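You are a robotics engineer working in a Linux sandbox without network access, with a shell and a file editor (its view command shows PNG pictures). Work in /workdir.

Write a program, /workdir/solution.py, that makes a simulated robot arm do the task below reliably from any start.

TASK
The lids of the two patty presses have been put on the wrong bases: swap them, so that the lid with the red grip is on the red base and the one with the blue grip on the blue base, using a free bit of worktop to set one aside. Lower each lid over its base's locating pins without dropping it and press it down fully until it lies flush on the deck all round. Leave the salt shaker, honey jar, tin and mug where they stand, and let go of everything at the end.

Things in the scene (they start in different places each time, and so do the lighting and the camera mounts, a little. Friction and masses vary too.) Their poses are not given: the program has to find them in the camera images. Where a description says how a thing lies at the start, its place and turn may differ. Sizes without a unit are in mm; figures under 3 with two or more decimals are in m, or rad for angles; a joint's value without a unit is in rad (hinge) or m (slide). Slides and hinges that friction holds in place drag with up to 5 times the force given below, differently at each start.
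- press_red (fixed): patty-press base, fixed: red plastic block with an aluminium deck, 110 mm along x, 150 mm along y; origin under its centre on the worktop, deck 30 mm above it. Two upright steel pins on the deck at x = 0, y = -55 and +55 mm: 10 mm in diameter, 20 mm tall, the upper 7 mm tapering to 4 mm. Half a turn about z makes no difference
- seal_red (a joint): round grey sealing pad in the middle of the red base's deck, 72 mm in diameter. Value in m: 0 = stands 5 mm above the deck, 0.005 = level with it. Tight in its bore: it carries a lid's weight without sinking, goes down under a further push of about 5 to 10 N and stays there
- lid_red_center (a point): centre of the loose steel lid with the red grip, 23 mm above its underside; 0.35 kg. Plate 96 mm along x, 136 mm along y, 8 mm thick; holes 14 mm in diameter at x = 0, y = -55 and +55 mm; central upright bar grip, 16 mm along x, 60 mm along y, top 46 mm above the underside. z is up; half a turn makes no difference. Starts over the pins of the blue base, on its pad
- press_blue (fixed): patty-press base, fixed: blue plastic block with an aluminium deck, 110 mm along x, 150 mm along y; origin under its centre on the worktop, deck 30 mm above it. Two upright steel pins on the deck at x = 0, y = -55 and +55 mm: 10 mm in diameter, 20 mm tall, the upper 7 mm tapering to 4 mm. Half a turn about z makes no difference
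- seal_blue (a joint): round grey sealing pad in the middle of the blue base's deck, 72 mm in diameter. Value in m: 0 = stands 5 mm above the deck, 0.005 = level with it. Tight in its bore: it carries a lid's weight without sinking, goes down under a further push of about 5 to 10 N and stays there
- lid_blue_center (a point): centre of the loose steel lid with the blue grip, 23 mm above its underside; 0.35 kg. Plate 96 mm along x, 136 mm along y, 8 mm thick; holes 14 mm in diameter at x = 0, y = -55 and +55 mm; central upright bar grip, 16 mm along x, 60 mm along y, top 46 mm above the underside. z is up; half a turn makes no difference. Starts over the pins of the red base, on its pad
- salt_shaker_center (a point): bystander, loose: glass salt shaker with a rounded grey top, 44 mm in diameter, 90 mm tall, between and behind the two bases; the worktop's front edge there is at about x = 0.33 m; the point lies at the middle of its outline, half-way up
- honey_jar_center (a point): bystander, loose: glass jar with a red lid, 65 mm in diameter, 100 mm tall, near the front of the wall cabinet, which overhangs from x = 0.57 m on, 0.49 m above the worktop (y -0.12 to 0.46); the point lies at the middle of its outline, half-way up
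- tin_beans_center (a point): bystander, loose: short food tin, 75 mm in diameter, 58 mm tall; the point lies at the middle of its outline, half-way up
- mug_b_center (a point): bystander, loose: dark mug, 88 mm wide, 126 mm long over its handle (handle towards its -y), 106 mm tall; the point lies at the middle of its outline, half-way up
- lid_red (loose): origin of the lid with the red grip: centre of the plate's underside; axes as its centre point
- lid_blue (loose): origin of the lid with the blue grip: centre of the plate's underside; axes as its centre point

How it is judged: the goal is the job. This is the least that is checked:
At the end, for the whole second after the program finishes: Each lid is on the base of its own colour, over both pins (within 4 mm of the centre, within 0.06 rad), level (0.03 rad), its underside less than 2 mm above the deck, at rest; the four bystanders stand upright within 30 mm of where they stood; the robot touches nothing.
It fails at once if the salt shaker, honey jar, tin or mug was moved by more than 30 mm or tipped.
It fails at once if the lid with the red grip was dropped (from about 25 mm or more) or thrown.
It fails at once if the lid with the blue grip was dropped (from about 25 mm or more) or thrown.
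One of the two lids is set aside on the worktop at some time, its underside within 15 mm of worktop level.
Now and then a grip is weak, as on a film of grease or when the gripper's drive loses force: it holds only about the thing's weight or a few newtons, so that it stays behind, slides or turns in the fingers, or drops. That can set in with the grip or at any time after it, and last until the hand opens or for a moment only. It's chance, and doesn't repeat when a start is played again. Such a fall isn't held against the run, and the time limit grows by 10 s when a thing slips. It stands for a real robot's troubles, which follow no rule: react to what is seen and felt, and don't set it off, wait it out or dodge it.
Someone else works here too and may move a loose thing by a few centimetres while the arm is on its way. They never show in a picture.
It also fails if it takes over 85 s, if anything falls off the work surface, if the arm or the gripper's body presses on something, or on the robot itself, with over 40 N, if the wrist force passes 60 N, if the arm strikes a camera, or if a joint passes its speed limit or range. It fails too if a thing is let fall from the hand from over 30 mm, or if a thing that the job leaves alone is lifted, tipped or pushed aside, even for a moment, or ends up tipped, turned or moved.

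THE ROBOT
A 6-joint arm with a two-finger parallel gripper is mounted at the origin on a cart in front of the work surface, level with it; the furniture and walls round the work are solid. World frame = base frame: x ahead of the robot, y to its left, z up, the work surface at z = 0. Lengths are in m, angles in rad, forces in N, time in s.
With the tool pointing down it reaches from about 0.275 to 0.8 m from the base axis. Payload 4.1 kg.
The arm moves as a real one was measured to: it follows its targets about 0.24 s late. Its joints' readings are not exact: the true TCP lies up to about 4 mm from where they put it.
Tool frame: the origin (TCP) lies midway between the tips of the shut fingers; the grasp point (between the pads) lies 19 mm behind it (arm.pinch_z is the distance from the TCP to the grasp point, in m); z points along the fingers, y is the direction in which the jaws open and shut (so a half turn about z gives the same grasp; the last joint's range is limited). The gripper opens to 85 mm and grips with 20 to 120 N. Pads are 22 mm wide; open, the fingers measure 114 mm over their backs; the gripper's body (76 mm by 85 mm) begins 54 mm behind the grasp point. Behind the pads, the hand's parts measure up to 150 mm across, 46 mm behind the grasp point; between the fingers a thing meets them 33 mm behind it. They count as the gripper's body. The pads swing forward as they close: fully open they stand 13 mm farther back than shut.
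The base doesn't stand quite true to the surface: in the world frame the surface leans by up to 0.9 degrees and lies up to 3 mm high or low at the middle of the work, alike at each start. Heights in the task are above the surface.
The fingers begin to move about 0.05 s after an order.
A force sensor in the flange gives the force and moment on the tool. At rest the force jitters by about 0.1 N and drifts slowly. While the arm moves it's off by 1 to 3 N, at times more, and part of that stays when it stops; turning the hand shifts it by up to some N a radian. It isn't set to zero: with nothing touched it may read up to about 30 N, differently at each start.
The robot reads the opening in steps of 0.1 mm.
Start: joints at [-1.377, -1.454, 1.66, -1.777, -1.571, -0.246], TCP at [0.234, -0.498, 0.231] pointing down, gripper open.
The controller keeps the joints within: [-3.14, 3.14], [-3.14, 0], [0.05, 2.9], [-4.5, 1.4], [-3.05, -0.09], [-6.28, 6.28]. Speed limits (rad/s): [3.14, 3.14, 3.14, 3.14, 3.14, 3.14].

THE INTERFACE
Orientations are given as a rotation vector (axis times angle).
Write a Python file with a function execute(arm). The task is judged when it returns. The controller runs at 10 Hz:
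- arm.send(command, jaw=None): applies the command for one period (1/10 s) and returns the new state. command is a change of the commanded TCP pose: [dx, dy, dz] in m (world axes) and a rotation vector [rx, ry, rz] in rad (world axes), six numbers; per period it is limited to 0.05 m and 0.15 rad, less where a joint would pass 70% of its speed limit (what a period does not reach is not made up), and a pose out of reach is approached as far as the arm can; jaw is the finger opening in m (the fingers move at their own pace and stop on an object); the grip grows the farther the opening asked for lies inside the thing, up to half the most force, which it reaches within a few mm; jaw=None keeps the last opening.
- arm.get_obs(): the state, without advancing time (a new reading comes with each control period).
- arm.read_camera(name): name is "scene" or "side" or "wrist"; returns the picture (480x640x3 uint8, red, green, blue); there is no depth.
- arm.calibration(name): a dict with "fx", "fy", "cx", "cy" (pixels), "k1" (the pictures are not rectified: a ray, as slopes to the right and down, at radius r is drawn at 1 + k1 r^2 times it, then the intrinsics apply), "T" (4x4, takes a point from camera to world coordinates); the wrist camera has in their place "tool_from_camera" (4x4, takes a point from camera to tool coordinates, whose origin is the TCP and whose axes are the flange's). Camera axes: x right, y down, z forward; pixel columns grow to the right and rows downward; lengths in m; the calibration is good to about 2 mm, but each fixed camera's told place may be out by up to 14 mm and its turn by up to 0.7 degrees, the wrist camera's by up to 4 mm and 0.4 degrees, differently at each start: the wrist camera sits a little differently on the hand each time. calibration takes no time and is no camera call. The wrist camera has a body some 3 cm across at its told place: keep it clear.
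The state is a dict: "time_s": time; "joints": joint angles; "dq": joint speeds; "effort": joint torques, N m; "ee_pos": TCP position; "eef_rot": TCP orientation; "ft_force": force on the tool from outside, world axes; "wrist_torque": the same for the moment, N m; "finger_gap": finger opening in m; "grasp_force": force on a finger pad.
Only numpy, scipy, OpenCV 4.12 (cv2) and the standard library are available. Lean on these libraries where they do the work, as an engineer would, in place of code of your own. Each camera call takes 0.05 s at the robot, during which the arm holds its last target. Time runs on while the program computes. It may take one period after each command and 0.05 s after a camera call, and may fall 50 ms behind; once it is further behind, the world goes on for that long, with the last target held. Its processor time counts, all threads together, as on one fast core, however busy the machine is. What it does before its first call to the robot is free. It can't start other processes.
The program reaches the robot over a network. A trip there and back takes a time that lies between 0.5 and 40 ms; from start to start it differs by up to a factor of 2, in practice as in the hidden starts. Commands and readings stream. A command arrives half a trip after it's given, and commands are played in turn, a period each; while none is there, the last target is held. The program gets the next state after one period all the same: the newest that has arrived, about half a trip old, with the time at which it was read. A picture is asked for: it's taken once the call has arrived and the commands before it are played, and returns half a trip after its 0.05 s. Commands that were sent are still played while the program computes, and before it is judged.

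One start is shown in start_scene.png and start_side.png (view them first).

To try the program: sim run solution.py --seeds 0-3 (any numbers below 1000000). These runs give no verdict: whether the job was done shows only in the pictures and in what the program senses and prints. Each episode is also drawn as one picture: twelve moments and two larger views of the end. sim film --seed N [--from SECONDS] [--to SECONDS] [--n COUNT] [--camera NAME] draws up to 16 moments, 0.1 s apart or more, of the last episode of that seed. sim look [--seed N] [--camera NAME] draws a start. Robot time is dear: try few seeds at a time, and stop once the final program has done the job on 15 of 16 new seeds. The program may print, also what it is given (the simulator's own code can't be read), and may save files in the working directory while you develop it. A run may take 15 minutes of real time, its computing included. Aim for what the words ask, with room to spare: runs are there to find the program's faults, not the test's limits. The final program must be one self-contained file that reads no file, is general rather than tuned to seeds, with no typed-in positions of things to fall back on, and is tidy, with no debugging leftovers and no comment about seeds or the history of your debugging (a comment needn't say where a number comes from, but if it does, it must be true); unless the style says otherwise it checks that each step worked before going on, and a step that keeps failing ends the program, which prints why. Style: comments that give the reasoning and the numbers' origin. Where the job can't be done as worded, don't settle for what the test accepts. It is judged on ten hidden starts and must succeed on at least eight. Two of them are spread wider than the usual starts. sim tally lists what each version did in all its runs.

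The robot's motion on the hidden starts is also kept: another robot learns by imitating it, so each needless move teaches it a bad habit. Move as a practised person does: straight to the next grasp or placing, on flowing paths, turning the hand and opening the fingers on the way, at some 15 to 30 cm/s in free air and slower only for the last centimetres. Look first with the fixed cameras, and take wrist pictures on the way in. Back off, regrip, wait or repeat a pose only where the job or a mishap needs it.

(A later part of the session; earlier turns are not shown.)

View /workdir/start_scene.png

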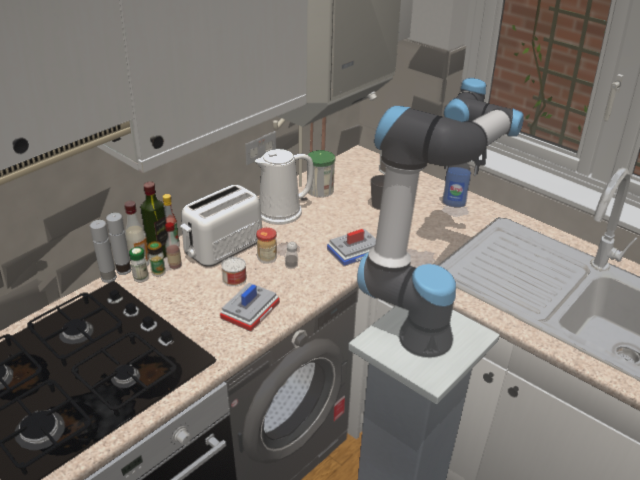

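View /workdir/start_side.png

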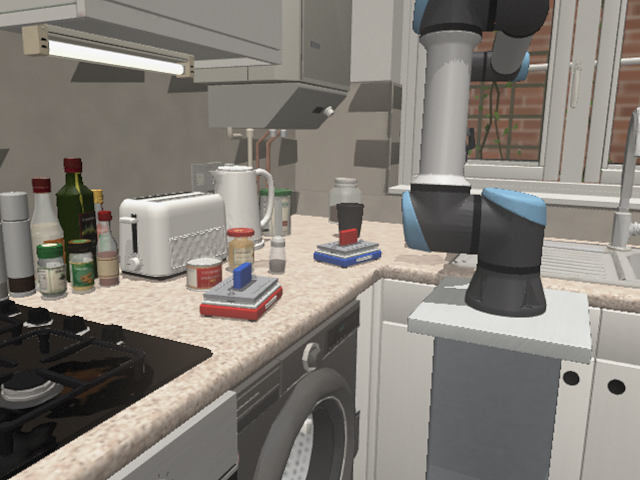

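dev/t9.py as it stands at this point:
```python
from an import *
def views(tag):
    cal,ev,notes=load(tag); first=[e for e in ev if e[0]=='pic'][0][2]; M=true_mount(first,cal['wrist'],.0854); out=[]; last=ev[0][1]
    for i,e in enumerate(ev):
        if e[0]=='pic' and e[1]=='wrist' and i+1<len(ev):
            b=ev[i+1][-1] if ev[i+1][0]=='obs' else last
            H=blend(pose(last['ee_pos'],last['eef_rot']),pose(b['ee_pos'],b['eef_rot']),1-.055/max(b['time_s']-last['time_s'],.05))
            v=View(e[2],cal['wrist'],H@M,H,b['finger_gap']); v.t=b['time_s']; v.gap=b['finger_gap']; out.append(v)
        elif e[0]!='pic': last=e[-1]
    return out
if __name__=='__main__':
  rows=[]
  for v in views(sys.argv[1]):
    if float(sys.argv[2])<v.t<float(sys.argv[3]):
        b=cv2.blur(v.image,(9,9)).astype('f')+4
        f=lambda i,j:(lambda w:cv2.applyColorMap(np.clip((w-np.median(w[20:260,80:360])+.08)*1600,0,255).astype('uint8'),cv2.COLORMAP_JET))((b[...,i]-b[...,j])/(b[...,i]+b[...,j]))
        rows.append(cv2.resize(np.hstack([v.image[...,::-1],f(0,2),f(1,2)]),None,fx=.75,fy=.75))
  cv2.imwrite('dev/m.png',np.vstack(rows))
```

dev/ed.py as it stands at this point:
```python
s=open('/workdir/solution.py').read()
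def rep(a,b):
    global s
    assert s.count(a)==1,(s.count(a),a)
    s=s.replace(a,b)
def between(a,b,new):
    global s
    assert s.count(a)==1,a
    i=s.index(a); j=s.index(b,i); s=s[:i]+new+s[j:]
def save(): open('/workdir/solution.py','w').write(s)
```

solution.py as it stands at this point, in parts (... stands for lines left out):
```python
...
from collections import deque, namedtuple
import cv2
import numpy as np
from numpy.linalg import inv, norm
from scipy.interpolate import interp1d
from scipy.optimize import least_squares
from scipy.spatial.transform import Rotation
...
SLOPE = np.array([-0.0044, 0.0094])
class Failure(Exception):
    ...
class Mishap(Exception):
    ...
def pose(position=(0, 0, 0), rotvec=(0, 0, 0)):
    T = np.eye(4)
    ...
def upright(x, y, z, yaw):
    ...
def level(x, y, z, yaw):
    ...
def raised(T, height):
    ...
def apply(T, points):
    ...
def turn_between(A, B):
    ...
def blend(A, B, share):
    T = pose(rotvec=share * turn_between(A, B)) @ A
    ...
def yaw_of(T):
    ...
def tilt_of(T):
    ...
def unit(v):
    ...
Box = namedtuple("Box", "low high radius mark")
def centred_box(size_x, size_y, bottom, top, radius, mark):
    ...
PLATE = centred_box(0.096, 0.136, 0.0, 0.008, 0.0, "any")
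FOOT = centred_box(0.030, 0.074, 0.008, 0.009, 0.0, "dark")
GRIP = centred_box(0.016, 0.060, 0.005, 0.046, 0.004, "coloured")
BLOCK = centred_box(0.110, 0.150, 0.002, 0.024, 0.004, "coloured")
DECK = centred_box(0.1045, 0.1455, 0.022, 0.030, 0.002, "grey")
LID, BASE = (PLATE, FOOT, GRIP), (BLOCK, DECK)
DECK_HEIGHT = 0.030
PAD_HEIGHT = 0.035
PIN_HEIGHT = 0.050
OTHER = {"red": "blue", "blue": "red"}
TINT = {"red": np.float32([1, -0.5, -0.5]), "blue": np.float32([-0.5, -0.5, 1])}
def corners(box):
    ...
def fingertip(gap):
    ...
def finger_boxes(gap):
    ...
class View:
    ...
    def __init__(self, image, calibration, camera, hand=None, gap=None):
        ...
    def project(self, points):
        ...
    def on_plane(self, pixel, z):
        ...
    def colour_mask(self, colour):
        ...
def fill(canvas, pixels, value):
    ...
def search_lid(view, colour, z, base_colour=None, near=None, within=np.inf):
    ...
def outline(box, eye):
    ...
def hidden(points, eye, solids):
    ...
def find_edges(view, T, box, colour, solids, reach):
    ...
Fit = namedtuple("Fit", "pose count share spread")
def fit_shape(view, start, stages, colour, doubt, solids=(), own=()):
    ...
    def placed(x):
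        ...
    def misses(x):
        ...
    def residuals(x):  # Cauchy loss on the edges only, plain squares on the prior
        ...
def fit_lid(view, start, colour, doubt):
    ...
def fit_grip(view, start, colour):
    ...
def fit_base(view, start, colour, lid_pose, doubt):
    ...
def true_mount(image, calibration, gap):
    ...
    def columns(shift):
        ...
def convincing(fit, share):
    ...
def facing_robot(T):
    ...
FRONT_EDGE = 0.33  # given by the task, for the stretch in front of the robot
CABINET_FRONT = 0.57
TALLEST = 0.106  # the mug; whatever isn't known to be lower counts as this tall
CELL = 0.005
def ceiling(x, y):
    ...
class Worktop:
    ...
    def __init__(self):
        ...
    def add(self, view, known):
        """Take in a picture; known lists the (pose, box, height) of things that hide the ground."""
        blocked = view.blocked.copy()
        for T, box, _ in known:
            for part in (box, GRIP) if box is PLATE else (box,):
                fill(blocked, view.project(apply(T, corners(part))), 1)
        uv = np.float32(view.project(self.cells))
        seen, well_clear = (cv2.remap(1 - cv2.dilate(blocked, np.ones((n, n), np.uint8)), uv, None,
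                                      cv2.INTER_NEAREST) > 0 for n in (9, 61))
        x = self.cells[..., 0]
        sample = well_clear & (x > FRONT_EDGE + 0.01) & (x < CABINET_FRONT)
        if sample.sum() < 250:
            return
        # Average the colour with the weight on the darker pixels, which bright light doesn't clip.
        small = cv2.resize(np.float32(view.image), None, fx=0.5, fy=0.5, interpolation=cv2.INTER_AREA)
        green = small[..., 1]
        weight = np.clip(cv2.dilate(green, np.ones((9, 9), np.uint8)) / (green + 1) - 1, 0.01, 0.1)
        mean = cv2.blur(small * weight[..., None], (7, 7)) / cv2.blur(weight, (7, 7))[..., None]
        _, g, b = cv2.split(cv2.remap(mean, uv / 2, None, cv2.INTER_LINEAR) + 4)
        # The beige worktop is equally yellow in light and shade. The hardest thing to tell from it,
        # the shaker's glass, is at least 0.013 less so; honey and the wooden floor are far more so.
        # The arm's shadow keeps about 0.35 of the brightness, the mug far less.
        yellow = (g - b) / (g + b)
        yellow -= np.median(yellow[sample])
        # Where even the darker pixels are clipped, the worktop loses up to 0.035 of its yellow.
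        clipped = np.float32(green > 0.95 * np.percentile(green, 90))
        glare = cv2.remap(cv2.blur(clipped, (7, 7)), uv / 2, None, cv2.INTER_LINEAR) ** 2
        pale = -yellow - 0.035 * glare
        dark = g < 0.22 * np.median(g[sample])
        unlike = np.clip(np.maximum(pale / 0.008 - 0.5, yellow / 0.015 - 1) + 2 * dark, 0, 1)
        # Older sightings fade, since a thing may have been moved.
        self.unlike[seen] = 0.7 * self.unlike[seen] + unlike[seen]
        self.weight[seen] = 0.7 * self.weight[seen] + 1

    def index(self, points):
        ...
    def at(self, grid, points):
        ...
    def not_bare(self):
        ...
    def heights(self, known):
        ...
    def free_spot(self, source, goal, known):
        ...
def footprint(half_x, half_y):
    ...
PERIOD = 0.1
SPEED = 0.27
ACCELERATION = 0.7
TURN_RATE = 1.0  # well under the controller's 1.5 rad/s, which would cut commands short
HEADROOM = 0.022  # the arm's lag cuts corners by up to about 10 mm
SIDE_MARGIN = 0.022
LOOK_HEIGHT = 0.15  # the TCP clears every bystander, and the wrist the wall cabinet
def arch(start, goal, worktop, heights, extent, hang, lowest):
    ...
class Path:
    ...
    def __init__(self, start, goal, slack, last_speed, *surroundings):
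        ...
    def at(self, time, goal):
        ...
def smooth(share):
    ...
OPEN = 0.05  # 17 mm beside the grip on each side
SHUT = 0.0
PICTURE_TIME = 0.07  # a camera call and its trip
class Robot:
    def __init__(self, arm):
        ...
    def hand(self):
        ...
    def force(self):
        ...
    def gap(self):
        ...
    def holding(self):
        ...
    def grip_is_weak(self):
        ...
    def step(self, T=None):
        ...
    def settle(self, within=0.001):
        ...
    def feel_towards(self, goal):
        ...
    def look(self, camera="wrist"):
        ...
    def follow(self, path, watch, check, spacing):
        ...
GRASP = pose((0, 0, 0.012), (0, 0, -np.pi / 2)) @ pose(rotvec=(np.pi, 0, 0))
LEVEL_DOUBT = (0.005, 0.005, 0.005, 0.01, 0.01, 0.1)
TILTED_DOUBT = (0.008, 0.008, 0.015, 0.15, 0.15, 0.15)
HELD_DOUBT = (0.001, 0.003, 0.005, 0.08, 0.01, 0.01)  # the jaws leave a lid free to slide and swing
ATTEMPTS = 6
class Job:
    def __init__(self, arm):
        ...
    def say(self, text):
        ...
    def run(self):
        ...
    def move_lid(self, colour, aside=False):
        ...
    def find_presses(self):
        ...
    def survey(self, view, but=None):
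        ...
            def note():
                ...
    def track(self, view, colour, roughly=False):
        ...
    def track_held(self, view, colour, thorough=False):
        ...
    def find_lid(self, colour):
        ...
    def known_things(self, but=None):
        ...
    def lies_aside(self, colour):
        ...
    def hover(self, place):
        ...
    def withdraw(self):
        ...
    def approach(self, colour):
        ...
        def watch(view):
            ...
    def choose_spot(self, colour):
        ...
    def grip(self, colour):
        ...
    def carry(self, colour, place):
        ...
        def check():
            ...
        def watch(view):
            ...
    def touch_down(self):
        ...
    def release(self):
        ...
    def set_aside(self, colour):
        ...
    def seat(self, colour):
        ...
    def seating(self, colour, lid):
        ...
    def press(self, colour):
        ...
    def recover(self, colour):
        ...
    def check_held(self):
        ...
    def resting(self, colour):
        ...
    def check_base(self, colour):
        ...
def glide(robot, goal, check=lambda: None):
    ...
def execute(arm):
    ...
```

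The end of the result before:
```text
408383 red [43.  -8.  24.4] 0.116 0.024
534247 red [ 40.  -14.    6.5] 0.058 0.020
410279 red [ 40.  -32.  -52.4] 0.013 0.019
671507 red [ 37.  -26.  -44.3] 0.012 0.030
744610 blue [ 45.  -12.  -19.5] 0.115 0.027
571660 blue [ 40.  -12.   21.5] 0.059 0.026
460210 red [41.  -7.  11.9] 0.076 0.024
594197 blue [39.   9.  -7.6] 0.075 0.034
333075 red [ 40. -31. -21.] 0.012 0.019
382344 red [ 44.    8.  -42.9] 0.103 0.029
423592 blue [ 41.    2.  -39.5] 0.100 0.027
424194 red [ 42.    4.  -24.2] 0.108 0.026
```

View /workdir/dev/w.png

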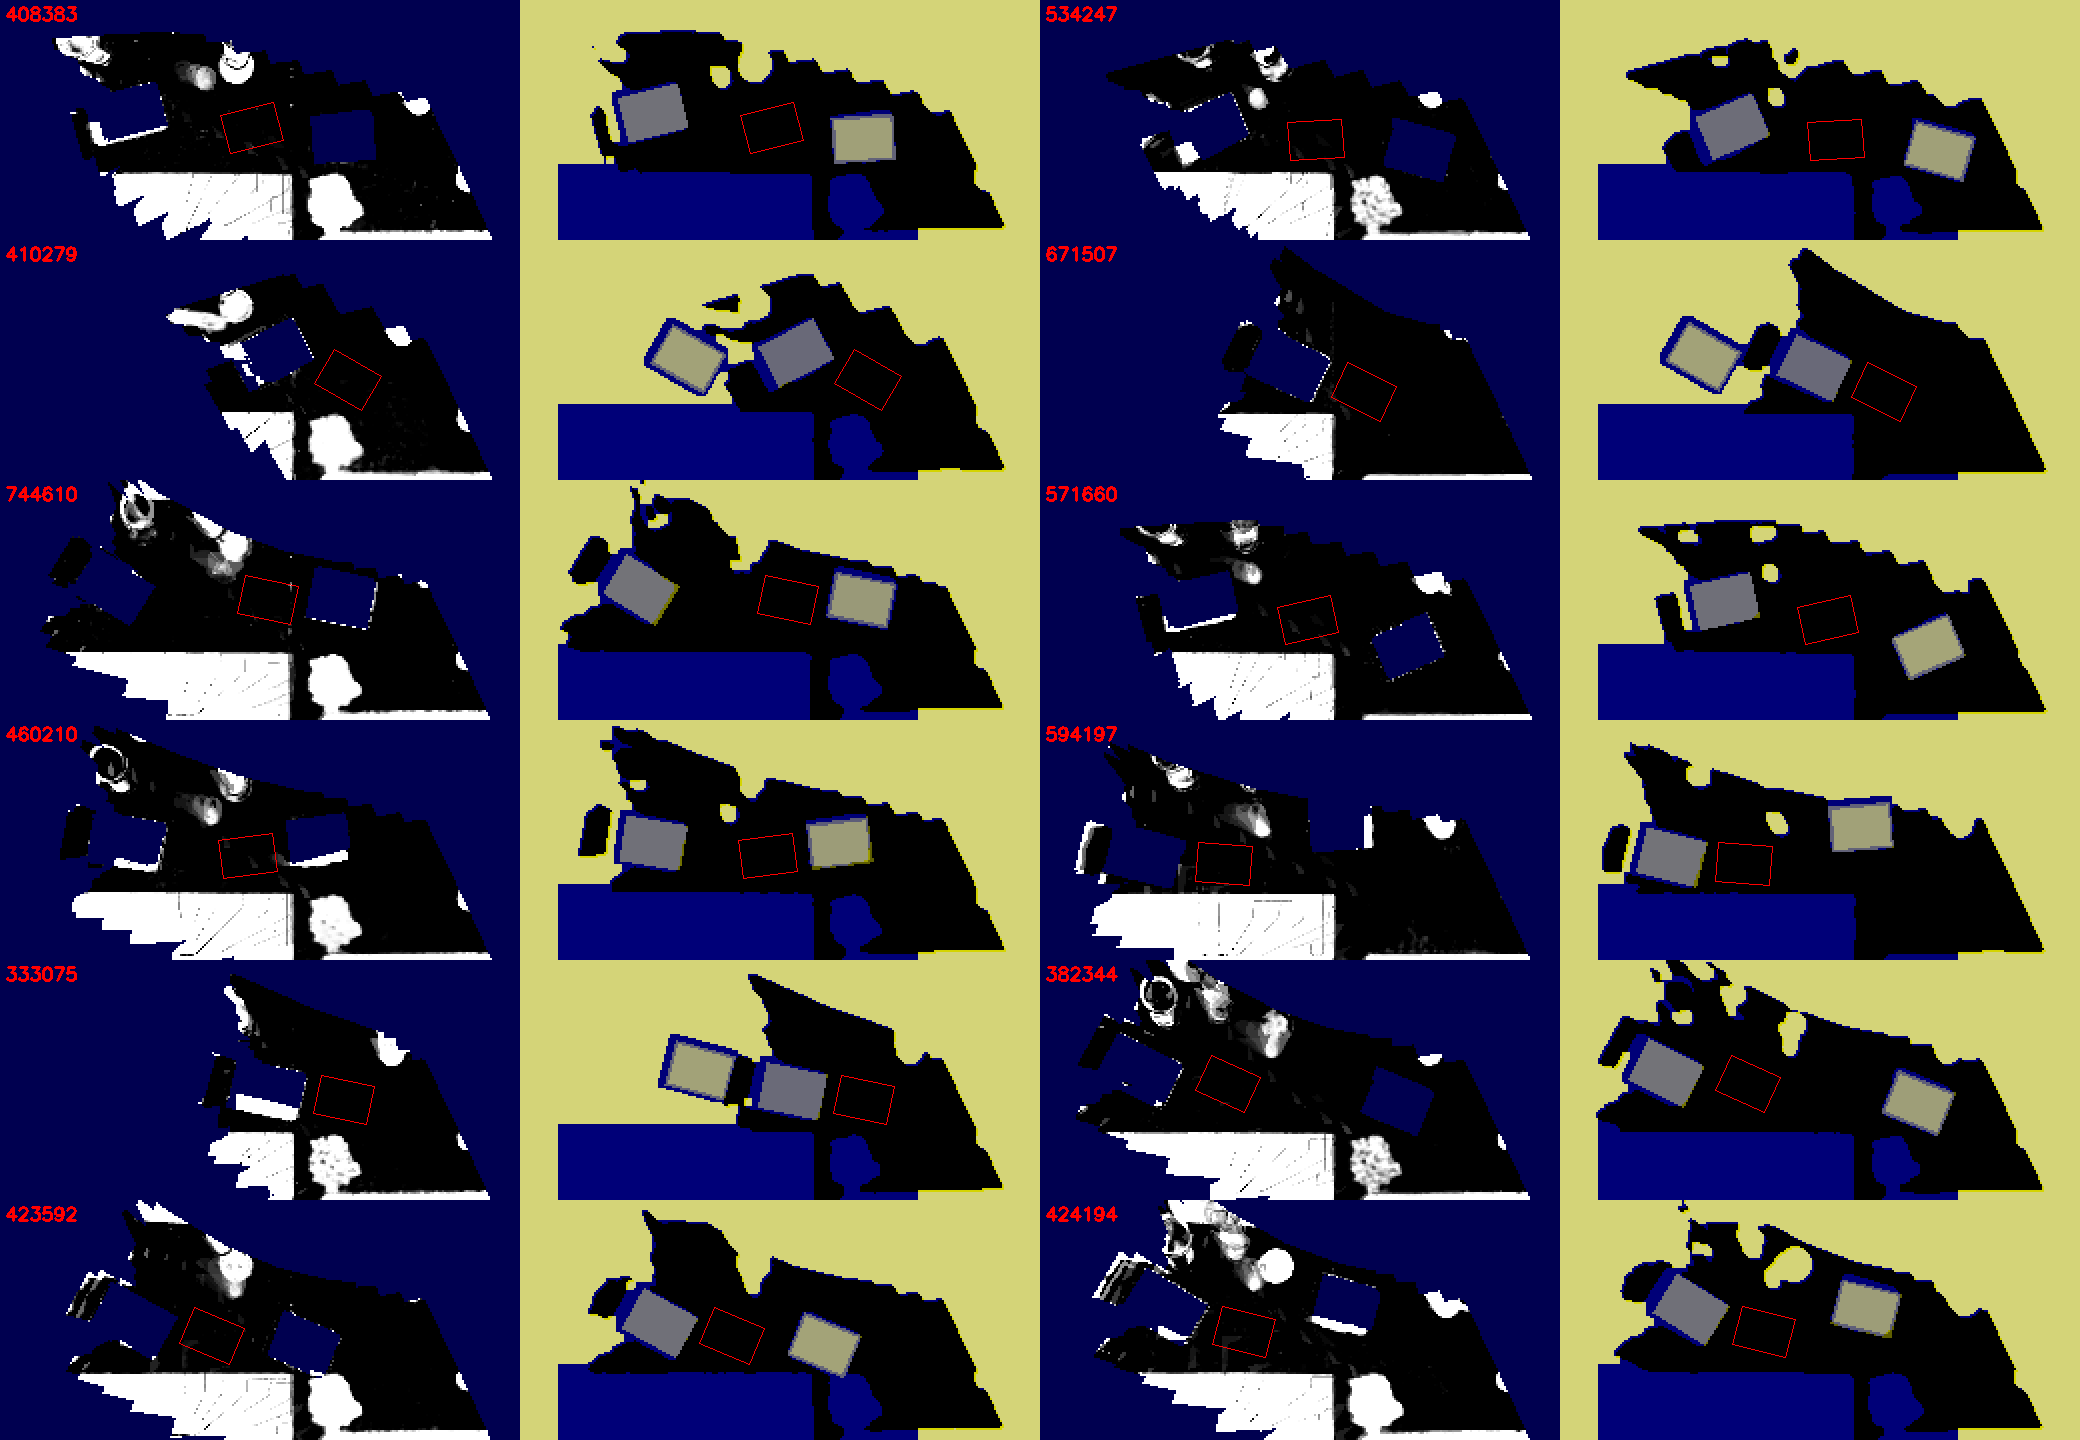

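```bash
cd /workdir && cat > dev/t20.py <<'E'
from t9 import *
for tag in sys.argv[1:]:
    V=[v for v in views(tag)[:10]]; o=[]
    for v in V:
        g=cv2.resize(np.float32(v.image), None, fx=0.5, fy=0.5, interpolation=cv2.INTER_AREA)[...,1]
        a,b=np.percentile(g,(85,97)); o.append((b/a-1)*100)
    print(tag,np.array(o))
E
python3 dev/t20.py 408383 534247 410279 671507 744610 571660 460210 594197 333075 382344 423592 424194
```

```text
408383 [1.7 1.7 1.5 1.1 1.2 0.9 0.9 0.9 1.2 1.1]
534247 [10.1  9.6  7.8  6.3  6.6  7.3  8.1  7.7  7.6  7.5]
410279 [6.6 6.3 5.5 5.3 4.7 5.4 6.3 6.7 6.8 6.9]
671507 [5.6 5.3 4.7 4.7 4.7 5.4 6.2 5.9 6.4 6.3]
744610 [1.7 1.9 2.4 2.  1.8 1.9 1.7 1.7 3.  2.4]
571660 [7.1 7.1 6.7 6.1 6.  6.6 5.8 6.3 6.  6.5]
460210 [7.1 7.  6.7 6.3 7.3 6.7 6.9 6.8 7.  6.4]
594197 [6.1 6.  5.9 6.4 7.4 8.2 8.7 6.4 6.3 6.6]
333075 [2.9 3.  2.9 3.1 2.5 2.9 2.5 2.6 2.4 2.5]
382344 [ 6.4  6.1  6.1 10.8 10.7  6.6  6.4  6.2  5.9  5.8]
423592 [3.9 3.9 4.1 2.9 2.4 2.3 2.5 2.4 3.9 3.2]
424194 [2.9 2.9 3.8 4.3 4.5 2.7 3.1 4.  5.9 4.6]
```

```bash
cd /workdir/dev && cat > e14.py <<'E'
from ed import *
between("        # Where even the darker pixels are clipped","        dark = g <",'''        # In the brightest light the green levels off at its top, and light speckles lose up to
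        # 0.035 of their yellow. Wide clipped patches are something else, like the tin's top.
        high, top = np.percentile(green, (85, 97))
        clipped = np.float32(green > 0.95 * top) * (top < 1.035 * high)
        clipped -= cv2.morphologyEx(clipped, cv2.MORPH_OPEN, np.ones((19, 19), np.uint8))
        pale = -yellow - 0.035 * cv2.remap(cv2.blur(clipped, (7, 7)), uv / 2, None, cv2.INTER_LINEAR)
''')
save()
E
python3 e14.py; cd ..; python3 dev/t11.py 408383 744610 333075 423592 424194 460210 382344 481483 498720 525182
```

View /workdir/dev/w.png

```text
408383 red [43.  -8.  24.4] 0.128 0.025
744610 blue [ 42.    6.  -19.5] 0.128 0.023
333075 red [ 40. -31. -21.] 0.016 0.021
423592 blue [ 41.    2.  -39.5] 0.106 0.026
424194 red [ 42.    4.  -24.2] 0.122 0.028
460210 red [41.  -7.  11.9] 0.084 0.026
382344 red [ 44.    8.  -42.9] 0.106 0.028
481483 red [40.  11.   9.3] 0.109 0.037
498720 red [39.  8.  0.] 0.116 0.034
525182 red [ 46.   12.  -28.7] 0.110 0.033
```

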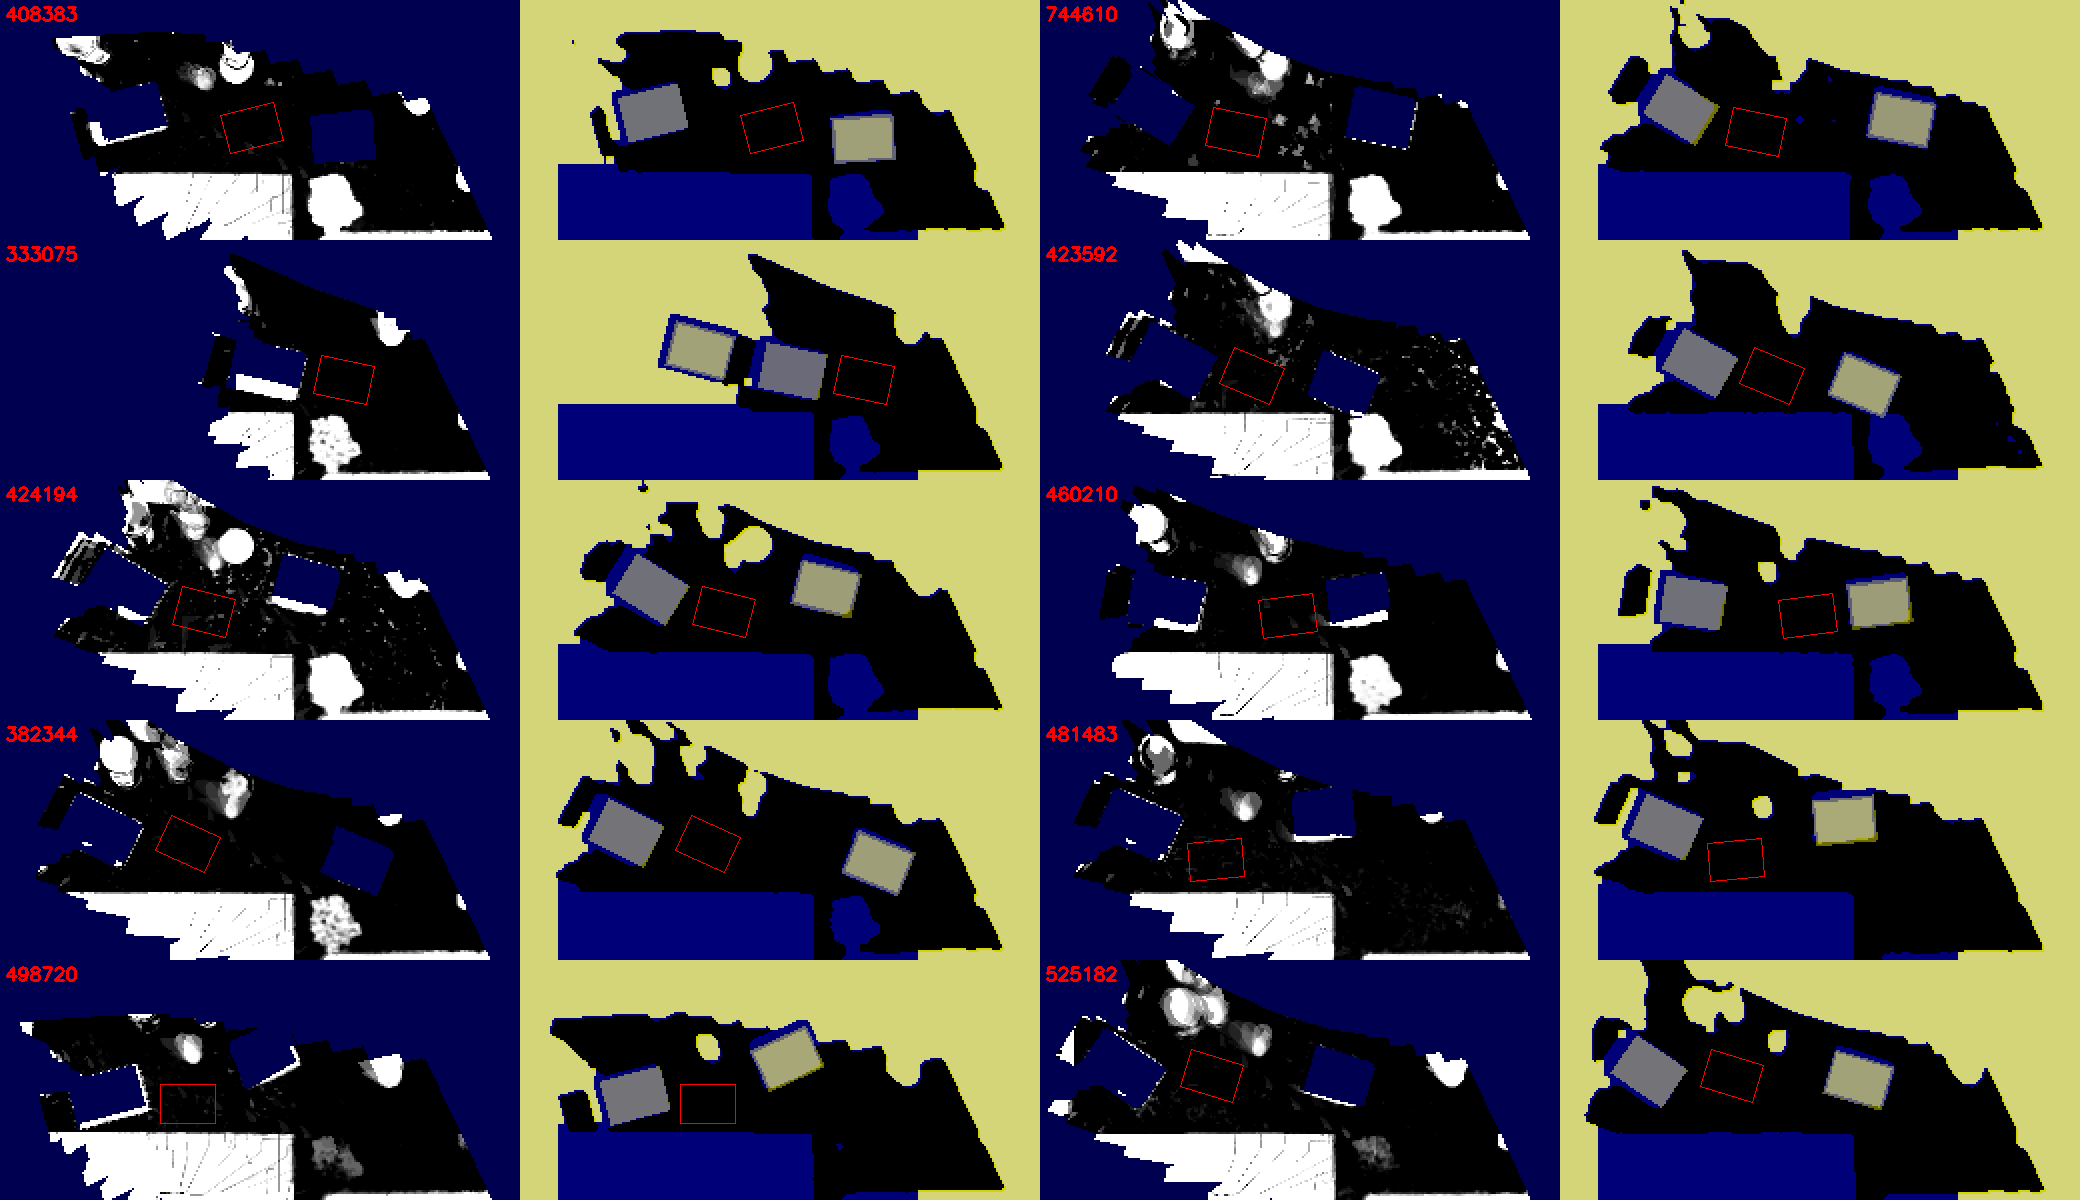

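```bash
cd /workdir/dev && cat > e15.py <<'E'
from ed import *
rep("""        high, top = np.percentile(green, (85, 97))
        clipped = np.float32(green > 0.95 * top) * (top < 1.035 * high)
""","""        clipped = np.float32(green > 0.95 * np.percentile(green, 95))
""")
rep("np.ones((19, 19), np.uint8)","np.ones((31, 31), np.uint8)")
save()
E
python3 e15.py; cd ..; python3 dev/t11.py 408383 744610 333075 423592 424194 460210 382344 481483 498720 525182 615062 632650 571660 594197
```

View /workdir/dev/w.png

```text
408383 red [43.  -8.  24.4] 0.128 0.026
744610 blue [ 45.  -12.  -19.5] 0.110 0.028
333075 red [ 40. -31. -21.] 0.017 0.021
423592 blue [ 41.    2.  -39.5] 0.098 0.026
424194 red [ 42.    4.  -24.2] 0.114 0.029
460210 red [41.  -7.  11.9] 0.083 0.024
382344 red [ 44.    8.  -42.9] 0.097 0.027
481483 red [40.  11.   9.3] 0.097 0.036
498720 red [39.  8.  0.] 0.101 0.034
525182 red [ 46.   13.  -28.7] 0.105 0.038
615062 red [42.  -5.  33.7] 0.122 0.035
632650 blue [42.   7.  33.4] 0.084 0.028
571660 blue [ 40.  -12.   21.5] 0.063 0.024
594197 blue [39.   9.  -7.6] 0.089 0.033
```

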